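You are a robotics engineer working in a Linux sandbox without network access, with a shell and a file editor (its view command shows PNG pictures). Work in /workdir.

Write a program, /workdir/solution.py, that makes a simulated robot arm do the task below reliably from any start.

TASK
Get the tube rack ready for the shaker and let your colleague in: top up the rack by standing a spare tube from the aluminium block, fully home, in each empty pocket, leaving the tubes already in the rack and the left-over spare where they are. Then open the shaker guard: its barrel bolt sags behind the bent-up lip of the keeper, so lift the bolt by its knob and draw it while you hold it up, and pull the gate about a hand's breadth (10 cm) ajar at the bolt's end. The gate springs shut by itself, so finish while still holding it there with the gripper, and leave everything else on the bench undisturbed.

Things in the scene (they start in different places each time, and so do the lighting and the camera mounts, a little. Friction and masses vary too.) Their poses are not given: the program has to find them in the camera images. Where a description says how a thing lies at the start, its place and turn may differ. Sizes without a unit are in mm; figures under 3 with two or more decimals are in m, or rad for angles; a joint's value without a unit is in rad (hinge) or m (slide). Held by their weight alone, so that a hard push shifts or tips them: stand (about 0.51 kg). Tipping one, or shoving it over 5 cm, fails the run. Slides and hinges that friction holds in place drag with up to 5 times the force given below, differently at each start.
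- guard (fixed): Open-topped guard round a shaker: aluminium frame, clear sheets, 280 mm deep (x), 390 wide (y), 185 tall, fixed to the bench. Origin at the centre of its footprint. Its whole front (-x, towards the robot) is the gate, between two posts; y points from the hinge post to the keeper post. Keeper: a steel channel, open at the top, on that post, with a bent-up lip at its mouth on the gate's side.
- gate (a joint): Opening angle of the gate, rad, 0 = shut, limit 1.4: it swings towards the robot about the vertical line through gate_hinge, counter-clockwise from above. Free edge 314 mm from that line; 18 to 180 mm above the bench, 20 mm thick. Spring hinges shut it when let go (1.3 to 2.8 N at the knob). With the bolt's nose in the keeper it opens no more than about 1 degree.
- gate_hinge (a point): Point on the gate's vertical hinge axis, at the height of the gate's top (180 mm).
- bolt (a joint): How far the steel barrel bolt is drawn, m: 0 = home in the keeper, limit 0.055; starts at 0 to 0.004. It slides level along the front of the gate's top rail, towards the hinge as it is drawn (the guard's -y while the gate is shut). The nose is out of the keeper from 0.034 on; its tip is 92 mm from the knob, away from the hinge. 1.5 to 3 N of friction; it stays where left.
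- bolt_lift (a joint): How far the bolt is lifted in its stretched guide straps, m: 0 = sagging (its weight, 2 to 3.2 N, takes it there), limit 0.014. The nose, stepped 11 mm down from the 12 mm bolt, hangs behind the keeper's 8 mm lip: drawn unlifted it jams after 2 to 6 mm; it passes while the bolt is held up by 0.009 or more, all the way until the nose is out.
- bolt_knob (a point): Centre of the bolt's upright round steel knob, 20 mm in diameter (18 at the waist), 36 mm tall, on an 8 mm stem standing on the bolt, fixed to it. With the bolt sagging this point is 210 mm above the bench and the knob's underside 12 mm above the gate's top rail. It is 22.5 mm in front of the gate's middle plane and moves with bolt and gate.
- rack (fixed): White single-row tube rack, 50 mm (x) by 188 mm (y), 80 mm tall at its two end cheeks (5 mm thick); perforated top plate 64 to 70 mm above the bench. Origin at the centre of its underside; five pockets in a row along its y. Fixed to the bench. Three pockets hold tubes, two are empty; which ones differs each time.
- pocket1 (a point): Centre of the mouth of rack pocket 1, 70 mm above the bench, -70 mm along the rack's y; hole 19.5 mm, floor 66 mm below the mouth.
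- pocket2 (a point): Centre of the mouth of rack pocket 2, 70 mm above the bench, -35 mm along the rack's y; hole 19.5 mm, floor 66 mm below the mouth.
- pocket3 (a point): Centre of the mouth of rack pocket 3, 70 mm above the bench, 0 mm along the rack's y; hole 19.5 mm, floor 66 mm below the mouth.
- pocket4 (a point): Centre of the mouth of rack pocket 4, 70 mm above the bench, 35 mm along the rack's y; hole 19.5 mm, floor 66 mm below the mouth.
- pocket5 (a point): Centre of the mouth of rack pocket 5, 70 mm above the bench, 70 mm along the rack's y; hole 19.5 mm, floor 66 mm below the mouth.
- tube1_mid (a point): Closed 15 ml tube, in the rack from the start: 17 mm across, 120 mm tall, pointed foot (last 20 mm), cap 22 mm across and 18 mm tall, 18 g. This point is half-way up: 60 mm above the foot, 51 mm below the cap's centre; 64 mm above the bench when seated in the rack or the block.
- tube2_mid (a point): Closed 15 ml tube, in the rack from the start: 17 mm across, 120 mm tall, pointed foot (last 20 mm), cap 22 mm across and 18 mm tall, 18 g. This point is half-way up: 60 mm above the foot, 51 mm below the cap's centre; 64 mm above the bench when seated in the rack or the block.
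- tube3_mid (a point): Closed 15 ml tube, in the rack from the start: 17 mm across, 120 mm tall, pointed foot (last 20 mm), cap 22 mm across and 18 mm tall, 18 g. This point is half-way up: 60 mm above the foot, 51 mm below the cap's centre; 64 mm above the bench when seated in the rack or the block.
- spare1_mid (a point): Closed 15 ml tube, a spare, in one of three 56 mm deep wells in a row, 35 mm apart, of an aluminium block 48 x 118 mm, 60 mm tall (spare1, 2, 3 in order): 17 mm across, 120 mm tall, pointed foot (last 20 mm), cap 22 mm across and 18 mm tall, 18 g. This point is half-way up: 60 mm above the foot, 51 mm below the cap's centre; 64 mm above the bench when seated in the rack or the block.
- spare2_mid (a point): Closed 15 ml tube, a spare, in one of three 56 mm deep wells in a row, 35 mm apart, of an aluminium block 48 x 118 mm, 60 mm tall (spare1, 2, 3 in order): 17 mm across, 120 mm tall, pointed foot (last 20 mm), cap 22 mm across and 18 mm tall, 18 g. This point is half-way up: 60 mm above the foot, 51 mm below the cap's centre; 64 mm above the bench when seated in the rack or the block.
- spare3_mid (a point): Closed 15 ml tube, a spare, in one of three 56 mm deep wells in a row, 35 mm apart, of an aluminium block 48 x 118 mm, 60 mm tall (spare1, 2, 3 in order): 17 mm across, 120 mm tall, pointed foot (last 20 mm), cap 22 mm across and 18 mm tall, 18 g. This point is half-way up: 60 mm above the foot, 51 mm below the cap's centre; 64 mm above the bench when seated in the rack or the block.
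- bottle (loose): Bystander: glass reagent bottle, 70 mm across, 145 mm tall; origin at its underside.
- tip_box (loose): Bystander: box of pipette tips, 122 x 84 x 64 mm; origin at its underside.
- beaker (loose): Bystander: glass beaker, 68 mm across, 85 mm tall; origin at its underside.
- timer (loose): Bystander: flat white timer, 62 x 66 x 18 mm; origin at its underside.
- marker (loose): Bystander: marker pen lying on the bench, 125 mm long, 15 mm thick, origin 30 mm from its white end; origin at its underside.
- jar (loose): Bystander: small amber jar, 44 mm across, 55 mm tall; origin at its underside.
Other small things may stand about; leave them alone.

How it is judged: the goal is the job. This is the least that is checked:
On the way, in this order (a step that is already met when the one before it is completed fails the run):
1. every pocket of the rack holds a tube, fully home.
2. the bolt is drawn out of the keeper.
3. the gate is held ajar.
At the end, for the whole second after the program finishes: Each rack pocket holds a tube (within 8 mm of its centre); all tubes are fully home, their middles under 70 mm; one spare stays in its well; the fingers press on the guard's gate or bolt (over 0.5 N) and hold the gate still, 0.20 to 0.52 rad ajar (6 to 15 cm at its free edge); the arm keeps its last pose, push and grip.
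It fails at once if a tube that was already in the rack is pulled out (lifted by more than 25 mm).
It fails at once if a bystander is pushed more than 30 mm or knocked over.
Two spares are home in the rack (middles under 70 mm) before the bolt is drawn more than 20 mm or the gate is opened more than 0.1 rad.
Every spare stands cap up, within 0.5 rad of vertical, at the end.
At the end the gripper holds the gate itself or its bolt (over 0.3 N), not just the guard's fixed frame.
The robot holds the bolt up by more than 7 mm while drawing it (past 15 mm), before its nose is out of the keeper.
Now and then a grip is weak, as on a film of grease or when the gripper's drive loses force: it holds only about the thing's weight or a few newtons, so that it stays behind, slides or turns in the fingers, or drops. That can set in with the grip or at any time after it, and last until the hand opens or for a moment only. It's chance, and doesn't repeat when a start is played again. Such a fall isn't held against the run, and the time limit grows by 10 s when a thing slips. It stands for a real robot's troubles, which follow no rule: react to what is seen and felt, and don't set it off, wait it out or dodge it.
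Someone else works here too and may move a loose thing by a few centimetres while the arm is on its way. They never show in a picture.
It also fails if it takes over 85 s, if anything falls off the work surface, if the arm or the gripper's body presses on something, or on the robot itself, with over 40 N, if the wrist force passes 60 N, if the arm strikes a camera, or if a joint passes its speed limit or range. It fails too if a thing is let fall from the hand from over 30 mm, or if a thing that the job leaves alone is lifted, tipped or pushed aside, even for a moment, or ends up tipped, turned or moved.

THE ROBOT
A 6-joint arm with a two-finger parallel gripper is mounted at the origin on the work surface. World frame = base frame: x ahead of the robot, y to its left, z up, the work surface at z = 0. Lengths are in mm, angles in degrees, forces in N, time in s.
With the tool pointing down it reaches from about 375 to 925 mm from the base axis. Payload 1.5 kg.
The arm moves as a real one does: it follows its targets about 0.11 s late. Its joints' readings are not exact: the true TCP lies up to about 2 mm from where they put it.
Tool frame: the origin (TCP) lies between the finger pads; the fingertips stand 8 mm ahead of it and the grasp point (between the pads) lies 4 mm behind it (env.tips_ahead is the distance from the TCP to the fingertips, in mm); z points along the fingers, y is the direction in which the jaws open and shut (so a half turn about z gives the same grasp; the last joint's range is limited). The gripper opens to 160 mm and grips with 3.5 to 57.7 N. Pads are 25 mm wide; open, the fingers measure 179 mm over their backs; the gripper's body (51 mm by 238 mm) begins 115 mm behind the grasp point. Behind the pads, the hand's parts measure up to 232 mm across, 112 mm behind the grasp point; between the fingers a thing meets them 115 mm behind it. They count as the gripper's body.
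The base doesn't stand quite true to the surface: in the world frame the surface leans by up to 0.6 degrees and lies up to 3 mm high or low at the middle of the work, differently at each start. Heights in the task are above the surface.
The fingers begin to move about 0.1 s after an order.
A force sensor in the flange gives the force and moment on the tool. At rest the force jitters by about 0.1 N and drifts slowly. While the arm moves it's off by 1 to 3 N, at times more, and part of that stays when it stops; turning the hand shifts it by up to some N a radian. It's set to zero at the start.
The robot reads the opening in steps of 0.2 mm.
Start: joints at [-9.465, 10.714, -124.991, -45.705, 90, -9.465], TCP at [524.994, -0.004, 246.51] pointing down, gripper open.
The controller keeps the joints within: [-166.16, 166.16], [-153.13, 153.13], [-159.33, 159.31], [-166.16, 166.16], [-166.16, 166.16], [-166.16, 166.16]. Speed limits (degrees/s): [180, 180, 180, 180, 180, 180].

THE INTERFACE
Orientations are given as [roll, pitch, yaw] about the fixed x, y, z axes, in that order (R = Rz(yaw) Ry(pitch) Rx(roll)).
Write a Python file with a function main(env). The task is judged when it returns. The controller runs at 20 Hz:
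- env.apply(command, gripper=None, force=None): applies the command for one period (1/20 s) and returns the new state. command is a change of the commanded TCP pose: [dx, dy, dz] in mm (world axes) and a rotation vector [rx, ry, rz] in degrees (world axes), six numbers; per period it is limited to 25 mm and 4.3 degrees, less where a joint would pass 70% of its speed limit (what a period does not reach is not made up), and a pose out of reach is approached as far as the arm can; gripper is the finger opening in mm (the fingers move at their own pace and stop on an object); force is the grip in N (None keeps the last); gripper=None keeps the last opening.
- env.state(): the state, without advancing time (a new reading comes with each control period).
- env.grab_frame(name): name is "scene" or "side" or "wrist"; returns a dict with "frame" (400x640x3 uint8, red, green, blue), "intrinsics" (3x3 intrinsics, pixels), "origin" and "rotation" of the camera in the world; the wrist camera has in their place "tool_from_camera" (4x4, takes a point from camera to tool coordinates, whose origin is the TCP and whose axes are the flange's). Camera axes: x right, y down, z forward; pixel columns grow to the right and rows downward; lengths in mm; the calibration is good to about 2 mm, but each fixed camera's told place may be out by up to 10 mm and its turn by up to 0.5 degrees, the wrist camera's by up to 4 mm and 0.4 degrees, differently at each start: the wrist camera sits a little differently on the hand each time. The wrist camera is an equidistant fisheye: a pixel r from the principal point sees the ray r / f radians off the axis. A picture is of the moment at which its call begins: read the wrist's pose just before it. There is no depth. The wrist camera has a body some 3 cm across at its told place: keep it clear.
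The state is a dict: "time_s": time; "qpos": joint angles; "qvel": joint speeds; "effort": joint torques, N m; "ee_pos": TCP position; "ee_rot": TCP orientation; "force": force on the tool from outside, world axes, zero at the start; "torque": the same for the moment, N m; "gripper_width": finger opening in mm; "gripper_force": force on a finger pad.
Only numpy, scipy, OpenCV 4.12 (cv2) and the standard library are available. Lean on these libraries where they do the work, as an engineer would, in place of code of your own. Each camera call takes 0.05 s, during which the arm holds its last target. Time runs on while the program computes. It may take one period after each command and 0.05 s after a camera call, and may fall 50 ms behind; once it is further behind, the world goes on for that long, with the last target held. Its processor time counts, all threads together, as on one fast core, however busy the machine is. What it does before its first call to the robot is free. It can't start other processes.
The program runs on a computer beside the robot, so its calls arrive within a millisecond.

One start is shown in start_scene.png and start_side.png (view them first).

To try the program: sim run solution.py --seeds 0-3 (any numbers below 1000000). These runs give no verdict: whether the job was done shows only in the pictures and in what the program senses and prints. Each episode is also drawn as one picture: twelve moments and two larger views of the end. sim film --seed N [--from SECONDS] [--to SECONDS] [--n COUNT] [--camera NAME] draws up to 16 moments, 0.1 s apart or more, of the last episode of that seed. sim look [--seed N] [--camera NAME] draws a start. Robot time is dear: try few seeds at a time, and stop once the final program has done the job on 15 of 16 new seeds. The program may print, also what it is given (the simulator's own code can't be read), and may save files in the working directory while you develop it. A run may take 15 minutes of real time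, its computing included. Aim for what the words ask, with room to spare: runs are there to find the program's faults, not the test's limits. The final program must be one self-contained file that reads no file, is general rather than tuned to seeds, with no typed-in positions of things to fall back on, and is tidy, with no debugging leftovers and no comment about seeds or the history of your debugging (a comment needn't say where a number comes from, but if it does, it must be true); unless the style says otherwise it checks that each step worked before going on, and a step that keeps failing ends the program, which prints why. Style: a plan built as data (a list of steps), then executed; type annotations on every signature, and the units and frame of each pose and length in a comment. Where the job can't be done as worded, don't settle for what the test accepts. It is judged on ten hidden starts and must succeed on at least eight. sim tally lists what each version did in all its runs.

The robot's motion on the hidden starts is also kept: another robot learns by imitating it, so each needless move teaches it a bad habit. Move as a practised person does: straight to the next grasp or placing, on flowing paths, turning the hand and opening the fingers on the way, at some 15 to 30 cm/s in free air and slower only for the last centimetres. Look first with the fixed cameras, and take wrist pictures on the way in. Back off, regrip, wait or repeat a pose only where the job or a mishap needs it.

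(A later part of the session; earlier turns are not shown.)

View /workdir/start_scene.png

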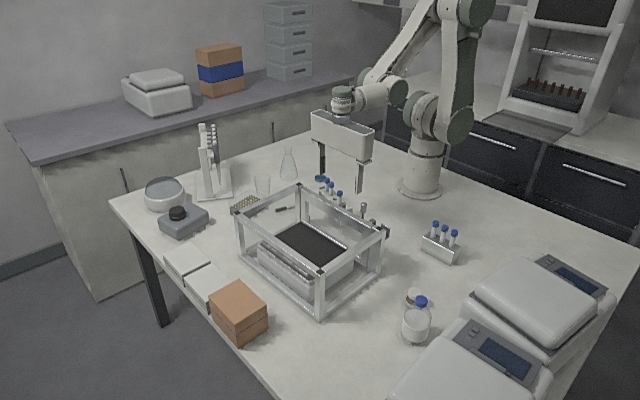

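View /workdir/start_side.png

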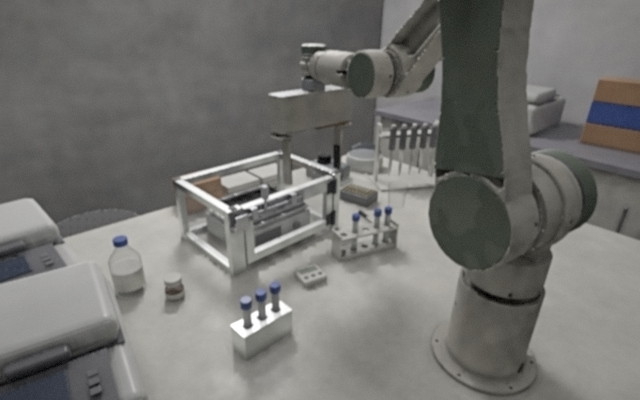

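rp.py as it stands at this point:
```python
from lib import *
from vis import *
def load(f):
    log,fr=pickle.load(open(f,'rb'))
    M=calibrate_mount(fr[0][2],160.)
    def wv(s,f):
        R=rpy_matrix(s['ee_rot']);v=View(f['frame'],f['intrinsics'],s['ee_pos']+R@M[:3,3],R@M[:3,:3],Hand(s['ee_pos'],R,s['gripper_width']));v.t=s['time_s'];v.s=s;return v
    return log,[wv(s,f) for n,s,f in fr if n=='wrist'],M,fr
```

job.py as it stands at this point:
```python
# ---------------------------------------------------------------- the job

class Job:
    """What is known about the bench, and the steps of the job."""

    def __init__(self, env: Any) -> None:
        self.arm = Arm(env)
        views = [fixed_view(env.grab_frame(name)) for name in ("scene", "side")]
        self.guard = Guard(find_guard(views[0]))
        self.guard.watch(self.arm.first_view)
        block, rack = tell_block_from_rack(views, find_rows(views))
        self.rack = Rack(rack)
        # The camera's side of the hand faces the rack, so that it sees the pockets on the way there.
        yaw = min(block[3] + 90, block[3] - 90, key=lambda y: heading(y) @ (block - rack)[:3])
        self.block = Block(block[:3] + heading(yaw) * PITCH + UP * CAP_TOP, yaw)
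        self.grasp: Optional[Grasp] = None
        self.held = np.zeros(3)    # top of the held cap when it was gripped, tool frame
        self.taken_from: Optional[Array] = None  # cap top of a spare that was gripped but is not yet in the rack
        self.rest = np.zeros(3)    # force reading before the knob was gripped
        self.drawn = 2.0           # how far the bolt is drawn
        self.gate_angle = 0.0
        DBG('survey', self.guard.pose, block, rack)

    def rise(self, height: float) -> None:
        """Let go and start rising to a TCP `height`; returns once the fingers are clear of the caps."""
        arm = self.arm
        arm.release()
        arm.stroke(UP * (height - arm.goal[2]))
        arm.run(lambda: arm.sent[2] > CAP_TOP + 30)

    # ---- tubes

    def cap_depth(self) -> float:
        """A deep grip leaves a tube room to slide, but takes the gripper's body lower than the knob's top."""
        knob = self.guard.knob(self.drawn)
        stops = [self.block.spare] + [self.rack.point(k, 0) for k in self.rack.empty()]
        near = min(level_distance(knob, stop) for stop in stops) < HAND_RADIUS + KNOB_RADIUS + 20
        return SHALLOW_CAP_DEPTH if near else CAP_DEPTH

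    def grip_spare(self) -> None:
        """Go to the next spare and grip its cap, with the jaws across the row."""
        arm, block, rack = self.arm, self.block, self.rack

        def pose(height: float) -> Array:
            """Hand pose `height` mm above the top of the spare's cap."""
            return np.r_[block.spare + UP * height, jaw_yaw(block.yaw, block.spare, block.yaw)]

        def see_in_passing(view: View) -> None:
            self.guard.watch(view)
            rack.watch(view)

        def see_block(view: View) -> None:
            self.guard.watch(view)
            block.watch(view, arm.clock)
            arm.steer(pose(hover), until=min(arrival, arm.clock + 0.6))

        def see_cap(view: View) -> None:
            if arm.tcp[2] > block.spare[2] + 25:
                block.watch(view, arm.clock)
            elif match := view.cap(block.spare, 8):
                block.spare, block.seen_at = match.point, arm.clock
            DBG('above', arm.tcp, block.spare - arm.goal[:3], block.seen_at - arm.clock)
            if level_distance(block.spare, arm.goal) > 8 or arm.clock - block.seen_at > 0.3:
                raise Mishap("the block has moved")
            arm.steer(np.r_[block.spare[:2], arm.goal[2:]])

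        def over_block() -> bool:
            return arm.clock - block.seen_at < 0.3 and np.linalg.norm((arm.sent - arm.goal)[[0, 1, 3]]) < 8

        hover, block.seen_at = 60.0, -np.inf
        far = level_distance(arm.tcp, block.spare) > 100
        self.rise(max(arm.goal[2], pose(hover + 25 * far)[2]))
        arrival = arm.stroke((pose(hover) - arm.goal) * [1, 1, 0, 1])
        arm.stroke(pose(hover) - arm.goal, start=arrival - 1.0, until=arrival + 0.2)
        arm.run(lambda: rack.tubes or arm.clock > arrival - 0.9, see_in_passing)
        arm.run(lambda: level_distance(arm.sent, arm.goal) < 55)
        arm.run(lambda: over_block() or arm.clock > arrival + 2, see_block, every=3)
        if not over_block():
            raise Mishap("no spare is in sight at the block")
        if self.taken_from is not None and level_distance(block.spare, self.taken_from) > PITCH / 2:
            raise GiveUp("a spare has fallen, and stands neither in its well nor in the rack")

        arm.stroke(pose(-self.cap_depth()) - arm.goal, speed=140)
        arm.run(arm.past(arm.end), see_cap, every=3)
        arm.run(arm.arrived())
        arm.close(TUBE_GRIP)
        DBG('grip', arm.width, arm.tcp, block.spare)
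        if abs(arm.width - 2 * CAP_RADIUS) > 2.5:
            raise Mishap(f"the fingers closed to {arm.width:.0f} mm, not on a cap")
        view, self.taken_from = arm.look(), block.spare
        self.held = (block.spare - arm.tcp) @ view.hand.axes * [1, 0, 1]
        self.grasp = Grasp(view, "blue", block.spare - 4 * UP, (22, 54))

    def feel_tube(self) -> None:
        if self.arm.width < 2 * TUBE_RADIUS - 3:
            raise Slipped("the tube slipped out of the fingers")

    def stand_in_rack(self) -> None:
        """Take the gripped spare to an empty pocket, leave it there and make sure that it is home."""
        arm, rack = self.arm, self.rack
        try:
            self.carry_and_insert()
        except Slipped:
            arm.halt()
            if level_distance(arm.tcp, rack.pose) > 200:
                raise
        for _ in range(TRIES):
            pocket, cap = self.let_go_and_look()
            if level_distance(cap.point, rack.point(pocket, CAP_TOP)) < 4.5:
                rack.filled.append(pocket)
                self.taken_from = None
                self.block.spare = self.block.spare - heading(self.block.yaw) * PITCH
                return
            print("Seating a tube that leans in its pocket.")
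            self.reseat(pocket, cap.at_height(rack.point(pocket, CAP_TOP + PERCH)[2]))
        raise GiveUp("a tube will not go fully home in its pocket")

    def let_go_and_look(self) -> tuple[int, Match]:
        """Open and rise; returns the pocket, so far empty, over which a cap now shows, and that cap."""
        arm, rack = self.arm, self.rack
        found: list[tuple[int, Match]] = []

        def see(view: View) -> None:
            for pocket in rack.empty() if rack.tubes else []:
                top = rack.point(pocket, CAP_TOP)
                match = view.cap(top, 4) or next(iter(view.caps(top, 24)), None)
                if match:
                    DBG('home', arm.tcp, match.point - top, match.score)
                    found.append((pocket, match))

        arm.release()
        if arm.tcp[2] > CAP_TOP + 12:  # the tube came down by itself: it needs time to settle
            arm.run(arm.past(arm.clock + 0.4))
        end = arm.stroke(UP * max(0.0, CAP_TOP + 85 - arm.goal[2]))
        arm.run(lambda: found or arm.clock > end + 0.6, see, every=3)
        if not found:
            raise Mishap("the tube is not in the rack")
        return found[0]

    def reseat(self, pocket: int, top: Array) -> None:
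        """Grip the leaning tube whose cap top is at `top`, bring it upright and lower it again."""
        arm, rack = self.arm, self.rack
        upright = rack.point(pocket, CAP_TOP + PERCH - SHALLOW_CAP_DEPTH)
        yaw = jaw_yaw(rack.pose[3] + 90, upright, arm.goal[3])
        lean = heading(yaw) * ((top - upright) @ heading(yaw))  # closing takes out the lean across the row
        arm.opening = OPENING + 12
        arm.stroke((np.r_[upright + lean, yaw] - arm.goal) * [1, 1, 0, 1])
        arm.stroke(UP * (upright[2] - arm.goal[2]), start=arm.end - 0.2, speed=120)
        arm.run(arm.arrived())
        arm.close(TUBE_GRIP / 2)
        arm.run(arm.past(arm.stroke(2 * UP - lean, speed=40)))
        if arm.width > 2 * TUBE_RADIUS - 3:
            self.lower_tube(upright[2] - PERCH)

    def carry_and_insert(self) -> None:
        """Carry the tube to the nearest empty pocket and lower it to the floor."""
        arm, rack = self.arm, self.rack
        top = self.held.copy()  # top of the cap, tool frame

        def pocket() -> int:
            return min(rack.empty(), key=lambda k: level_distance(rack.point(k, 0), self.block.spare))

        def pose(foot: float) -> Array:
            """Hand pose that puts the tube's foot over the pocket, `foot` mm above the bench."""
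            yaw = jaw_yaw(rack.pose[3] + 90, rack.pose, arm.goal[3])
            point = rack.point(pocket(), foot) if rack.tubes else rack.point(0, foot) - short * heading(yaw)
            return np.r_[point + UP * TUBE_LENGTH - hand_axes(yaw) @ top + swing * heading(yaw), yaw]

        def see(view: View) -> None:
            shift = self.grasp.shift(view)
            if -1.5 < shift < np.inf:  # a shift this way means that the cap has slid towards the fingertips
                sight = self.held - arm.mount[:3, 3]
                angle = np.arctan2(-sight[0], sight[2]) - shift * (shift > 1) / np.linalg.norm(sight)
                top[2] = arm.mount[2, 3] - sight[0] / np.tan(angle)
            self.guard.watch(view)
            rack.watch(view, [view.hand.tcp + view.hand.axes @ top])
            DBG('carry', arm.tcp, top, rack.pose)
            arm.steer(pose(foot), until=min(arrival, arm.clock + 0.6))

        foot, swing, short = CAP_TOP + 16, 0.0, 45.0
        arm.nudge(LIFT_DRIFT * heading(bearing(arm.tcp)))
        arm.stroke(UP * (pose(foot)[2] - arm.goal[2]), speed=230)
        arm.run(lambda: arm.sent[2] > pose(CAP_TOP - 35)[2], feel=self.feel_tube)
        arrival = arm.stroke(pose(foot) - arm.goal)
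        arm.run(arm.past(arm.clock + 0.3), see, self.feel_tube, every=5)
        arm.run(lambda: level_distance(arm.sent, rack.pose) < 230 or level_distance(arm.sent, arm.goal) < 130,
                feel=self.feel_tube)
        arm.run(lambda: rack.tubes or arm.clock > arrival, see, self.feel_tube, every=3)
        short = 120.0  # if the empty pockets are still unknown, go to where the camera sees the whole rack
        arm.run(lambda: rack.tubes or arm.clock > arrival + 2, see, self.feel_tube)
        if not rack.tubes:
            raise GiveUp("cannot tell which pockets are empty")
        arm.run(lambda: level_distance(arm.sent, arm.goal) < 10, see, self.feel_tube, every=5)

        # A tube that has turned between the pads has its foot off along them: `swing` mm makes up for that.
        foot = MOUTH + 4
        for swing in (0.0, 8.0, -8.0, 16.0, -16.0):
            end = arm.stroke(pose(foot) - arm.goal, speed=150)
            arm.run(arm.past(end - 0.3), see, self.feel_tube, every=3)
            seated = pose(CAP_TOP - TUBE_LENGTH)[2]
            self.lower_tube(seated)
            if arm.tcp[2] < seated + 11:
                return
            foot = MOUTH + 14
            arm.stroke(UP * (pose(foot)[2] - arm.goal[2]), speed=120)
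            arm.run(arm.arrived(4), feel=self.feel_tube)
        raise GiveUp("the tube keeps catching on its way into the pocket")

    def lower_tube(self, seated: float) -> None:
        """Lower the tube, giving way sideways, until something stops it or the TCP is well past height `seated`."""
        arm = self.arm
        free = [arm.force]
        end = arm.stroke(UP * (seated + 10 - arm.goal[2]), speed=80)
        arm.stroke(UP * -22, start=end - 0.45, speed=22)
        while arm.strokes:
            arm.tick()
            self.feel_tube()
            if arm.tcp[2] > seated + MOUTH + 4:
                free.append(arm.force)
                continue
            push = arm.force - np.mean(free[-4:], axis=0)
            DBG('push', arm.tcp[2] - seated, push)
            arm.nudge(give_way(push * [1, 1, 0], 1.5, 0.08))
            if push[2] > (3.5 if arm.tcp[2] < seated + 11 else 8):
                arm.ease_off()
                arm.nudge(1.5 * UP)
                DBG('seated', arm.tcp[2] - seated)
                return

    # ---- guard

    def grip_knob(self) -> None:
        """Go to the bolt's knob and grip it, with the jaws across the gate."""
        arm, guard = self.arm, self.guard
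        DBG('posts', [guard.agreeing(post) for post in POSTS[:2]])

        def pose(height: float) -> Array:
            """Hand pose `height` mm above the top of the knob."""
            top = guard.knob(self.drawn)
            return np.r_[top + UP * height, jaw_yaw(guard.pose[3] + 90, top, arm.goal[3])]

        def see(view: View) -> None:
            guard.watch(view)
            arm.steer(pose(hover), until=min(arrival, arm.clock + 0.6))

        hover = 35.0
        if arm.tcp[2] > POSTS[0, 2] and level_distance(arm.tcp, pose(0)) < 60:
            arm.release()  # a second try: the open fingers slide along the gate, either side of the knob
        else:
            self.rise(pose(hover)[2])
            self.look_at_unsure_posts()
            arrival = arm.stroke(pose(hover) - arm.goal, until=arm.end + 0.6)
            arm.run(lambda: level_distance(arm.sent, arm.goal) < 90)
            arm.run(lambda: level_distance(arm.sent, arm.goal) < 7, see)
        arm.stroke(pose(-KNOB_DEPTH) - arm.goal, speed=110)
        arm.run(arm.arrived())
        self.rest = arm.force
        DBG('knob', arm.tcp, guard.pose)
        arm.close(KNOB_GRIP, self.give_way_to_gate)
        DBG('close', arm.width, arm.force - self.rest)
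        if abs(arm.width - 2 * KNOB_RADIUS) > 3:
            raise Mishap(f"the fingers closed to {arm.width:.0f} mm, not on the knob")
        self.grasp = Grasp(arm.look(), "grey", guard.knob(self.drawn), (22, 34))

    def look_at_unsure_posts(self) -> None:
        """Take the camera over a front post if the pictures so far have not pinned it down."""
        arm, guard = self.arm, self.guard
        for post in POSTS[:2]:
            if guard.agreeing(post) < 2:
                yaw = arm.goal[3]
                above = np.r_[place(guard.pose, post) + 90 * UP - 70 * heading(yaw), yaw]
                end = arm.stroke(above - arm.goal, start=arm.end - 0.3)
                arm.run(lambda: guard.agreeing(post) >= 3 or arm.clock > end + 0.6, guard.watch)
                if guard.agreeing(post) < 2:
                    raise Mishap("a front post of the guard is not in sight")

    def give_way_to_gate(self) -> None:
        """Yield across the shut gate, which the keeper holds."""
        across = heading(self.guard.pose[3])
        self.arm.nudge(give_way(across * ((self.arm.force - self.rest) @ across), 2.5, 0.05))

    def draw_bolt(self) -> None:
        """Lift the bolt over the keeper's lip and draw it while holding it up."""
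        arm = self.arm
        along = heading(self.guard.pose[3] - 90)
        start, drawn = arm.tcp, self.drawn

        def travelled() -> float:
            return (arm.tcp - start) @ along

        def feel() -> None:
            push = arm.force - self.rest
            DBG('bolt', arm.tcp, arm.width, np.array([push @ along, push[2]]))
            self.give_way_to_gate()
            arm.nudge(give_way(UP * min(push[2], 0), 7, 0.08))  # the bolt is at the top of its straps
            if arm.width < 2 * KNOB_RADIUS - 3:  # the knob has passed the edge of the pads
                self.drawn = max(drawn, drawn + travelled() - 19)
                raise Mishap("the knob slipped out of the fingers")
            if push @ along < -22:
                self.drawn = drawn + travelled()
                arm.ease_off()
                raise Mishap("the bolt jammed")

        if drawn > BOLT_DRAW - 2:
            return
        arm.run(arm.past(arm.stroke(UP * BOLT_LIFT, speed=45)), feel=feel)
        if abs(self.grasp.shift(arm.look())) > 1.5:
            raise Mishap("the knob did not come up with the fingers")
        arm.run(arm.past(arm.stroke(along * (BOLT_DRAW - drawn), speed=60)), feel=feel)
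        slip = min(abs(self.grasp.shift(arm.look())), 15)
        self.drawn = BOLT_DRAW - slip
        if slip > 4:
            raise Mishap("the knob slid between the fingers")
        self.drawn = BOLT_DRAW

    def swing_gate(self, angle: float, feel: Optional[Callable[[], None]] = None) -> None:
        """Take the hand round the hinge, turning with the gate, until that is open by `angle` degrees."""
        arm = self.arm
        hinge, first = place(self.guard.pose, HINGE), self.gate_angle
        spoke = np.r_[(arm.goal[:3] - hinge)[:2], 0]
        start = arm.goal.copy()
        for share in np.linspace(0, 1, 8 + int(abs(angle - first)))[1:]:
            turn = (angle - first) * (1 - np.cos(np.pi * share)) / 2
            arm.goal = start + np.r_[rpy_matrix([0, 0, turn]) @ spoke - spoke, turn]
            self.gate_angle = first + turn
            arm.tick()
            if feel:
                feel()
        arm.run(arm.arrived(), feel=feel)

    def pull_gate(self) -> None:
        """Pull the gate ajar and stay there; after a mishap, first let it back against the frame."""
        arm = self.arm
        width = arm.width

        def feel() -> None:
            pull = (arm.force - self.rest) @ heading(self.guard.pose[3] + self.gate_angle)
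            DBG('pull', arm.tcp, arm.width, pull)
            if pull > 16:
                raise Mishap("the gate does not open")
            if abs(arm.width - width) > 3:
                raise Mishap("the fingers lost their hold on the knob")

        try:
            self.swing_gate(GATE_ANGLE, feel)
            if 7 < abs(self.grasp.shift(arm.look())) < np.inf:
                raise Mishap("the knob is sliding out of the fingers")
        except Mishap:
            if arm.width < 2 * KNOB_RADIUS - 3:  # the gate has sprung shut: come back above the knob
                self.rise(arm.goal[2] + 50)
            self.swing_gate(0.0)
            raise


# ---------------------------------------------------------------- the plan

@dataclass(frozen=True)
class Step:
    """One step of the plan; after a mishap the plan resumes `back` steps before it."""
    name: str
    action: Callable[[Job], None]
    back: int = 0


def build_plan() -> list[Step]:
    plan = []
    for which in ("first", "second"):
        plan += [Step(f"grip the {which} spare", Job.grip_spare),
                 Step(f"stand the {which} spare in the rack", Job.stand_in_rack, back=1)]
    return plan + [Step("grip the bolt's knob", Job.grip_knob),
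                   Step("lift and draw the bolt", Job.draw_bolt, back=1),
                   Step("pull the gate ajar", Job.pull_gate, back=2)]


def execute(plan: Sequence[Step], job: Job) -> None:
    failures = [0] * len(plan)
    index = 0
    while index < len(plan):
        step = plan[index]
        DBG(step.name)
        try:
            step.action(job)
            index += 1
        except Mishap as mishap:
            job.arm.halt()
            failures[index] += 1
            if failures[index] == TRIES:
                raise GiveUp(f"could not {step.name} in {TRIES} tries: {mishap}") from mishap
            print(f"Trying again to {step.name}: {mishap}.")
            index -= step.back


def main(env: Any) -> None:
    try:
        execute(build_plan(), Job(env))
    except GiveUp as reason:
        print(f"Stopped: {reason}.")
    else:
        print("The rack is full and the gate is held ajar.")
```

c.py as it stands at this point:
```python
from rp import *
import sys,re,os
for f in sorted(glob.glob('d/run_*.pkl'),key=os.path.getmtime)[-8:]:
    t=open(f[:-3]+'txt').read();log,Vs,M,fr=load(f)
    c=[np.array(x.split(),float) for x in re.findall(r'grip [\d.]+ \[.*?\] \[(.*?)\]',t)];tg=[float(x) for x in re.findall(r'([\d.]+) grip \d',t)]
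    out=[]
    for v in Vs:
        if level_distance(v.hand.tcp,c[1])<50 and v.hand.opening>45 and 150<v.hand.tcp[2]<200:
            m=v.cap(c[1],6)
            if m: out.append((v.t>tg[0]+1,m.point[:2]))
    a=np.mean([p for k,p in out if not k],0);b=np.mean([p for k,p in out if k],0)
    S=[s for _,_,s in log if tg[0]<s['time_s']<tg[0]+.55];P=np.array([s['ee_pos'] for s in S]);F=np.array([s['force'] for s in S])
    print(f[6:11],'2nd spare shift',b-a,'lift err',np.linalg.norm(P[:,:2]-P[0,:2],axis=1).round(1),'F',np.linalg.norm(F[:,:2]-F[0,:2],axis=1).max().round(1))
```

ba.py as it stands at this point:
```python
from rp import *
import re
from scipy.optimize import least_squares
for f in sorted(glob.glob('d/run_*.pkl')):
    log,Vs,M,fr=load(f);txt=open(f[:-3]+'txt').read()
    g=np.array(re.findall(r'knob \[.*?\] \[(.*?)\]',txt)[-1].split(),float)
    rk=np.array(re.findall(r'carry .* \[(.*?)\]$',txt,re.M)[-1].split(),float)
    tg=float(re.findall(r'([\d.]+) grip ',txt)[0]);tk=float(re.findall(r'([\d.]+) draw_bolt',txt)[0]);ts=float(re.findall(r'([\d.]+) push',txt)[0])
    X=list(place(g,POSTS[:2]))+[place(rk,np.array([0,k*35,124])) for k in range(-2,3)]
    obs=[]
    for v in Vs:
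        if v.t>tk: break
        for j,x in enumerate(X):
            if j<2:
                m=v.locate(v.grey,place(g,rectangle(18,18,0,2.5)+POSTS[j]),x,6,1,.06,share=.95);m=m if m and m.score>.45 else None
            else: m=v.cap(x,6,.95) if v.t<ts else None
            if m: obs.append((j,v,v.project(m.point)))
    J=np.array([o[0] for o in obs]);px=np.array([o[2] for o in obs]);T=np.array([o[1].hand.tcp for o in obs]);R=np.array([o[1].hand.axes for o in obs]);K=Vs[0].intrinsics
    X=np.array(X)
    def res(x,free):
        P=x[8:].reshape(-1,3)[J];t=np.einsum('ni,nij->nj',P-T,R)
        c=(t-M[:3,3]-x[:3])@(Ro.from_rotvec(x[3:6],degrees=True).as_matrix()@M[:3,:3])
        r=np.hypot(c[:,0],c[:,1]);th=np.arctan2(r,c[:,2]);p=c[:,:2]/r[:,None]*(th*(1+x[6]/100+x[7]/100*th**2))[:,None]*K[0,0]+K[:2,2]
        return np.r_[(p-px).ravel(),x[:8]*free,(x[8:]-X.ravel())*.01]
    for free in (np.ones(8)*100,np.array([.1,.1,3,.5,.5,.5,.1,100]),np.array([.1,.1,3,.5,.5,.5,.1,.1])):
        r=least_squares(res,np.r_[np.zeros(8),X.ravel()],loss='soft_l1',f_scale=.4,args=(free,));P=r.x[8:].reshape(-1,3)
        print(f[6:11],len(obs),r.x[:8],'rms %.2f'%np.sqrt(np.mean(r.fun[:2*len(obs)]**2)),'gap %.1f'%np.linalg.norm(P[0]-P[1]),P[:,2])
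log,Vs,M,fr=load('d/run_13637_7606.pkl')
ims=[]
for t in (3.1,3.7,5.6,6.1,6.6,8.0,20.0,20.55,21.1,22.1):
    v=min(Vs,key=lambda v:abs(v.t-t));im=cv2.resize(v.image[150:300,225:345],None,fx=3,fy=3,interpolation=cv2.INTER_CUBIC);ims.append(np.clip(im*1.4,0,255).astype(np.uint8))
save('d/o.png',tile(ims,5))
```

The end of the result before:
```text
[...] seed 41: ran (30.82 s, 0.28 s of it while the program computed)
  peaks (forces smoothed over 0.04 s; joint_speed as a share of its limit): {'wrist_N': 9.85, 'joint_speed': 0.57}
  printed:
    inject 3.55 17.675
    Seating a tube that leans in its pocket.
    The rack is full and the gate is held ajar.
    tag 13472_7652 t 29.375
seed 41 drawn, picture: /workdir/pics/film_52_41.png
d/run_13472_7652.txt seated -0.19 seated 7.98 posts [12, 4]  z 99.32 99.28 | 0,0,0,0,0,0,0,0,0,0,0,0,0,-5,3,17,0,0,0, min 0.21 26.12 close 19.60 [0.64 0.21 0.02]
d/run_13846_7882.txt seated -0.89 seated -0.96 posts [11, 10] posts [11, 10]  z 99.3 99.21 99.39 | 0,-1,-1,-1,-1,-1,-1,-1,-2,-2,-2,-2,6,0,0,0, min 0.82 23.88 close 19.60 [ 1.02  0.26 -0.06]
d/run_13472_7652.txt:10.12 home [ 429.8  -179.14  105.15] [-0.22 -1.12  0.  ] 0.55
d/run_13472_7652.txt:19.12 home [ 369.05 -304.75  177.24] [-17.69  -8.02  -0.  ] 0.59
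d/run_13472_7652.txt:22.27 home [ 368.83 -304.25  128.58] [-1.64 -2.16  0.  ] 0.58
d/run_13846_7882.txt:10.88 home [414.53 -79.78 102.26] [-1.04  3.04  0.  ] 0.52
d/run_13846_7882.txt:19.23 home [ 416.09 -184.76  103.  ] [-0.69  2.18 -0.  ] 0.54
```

```bash
cd /workdir; python3 - <<'E'
s=open('job.py').read()
def rep(a,b):
    global s
    assert a in s,a
    s=s.replace(a,b)
rep("CAP_TOP)) < 4.5:","CAP_TOP)) < 6.5:")
rep("view.cap(top, 4) or","view.cap(top, 7) or")
rep('''            raise Mishap(f"the fingers closed to {arm.width:.0f} mm, not on the knob")''','''            self.drawn = max(2.0, self.drawn - 16)  # after a slip, the bolt may have stayed further behind
            raise Mishap(f"the fingers closed to {arm.width:.0f} mm, not on the knob")''')
open('job.py','w').write(s)
E
cat > mk.sh <<'E'
cat vis.py trk.py job.py | grep -v "DBG(" > solution.py; cat vis.py trk.py job.py harness.py > dev.py
E
bash mk.sh
cat > fin.py <<'E'
from rp import *
import sys,re,os
ims=[]
for f in sorted(glob.glob('d/run_*.pkl'),key=os.path.getmtime)[-int(sys.argv[1]):]:
    t=open(f[:-3]+'txt').read();log,fr=pickle.load(open(f,'rb'))
    rk=np.array(re.findall(r'carry .* \[(.*?)\]$',t,re.M)[-1].split(),float);row=[]
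    for k in (-1,-2):
        v=fixed_view(fr[k][2]);p=v.project(rk[:3]+UP*90)
        row.append(cv2.resize(cv2.getRectSubPix(v.image,(76,60),tuple(p)),None,fx=3,fy=3,interpolation=cv2.INTER_CUBIC))
    im=np.hstack(row);cv2.putText(im,f[6:11],(2,12),0,.45,(255,255,0));ims.append(im)
save('d/o.png',tile(ims,4))
E
b(){ (cat vis.py trk.py job.py harness.py inj.py; echo "$2") > dev$1.py; sim run dev$1.py --seeds $1 | grep -v "^1 run"; }
b 44 "INJECT=_drop([0.7],3,9)"; grep -E "bolt |knob|shift|close" $(ls -t d/run_*.txt | head -1) | tail -75 | awk 'NR%2' | cut -c1-90; python3 fin.py 3; python3 c.py 2>&1 | tail -3; sed -i 's/\[-8:\]/[-3:]/' c.py; python3 c.py
```

View /workdir/d/o.png

```text
seed 44: ran (29.43 s, 0.28 s of it while the program computed)
  peaks (forces smoothed over 0.04 s; joint_speed as a share of its limit): {'wrist_N': 12.31, 'joint_speed': 0.51}
  printed:
    inject 0.7 22.9333
    Trying again to lift and draw the bolt: the knob slipped out of the fingers.
    The rack is full and the gate is held ajar.
    tag 13784_7803 t 27.9833
seed 44 drawn, picture: /workdir/pics/film_53_44.png
5.33 shift -1 0.97
7.13 shift -1 0.96
7.63 shift -1 0.97
16.08 shift -1 0.97
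16.68 shift -1 0.97
17.08 shift -1 0.96
21.88 knob [574.59  82.56 209.01] [743.14  13.05  -0.12  10.34]
22.33 bolt [575.74  82.88 209.03] 19.60 [ 0.8  -2.07]
22.43 bolt [575.5   82.82 209.33] 19.60 [ 0.64 -2.68]
22.53 bolt [574.54  82.59 211.28] 19.60 [ 0.6  -3.89]
22.63 bolt [575.24  82.82 216.45] 19.60 [ 0.91 -2.18]
22.73 bolt [575.76  83.01 220.86] 19.60 [ 0.95 -1.87]
22.83 bolt [575.74  83.01 222.14] 19.60 [ 0.72 -2.26]
22.93 bolt [575.35  82.91 221.75] 19.60 [ 1.36 -2.29]
23.03 bolt [575.43  82.92 221.76] 19.60 [-0.59 -1.92]
23.13 bolt [575.95  79.46 221.66] 24.16 [-0.05  0.62]
23.23 bolt [576.92  74.75 221.66] 24.95 [0.17 0.3 ]
23.33 bolt [577.94  69.04 221.51] 24.95 [0.06 0.12]
23.43 bolt [579.03  62.99 221.42] 24.95 [0.24 0.51]
23.53 bolt [580.13  56.98 221.39] 20.59 [-0.44  1.46]
23.58 grip the bolt's knob
24.78 close 19.60 [ 1.27 -1.4  -2.24]
24.93 bolt [577.2   73.49 208.8 ] 19.60 [ 0.5  -2.33]
25.03 bolt [576.41  73.3  209.57] 19.60 [ 0.59 -2.64]
25.13 bolt [576.69  73.41 213.72] 19.60 [ 0.02 -4.36]
25.23 bolt [577.32  73.62 218.87] 19.60 [-0.63 -2.49]
25.28 shift -1 0.95
25.43 bolt [577.25  73.62 221.8 ] 19.60 [-0.68 -2.19]
25.53 bolt [577.09  73.53 221.61] 19.60 [-4.05 -2.68]
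25.63 bolt [577.58  70.38 221.59] 19.60 [-4.14 -2.67]
25.73 bolt [578.61  65.36 221.56] 19.60 [-4.63 -2.43]
25.83 bolt [579.71  59.34 221.46] 19.60 [-3.24 -2.92]
25.93 bolt [580.84  53.18 221.41] 19.60 [-3.99 -1.32]
26.03 bolt [581.86  47.57 221.4 ] 19.60 [-3.06 -1.54]
26.13 bolt [582.65  43.16 221.39] 19.60 [-3.59 -2.21]
26.23 bolt [583.13  40.46 221.38] 19.60 [-2.64 -2.31]
27.98 shift -1 0.93
    if level_distance(v.hand.tcp,c[1])<50 and v.hand.opening>45 and 150<v.hand.tcp[2]<200:
                                 ~^^^
IndexError: list index out of range
13846 2nd spare shift [-0.37  0.6 ] lift err [0.  0.1 0.2 0.5 0.5 0.6 0.6 0.6 0.6 0.7] F 1.1
13472 2nd spare shift [0.12 0.13] lift err [0.  0.  0.  0.2 0.2 0.  0.1 0.1 0.1 0.1] F 1.6
13784 2nd spare shift [0.69 1.18] lift err [0.  0.  0.  0.2 0.2 0.  0.2 0.1 0.1 0.2] F 1.0
```

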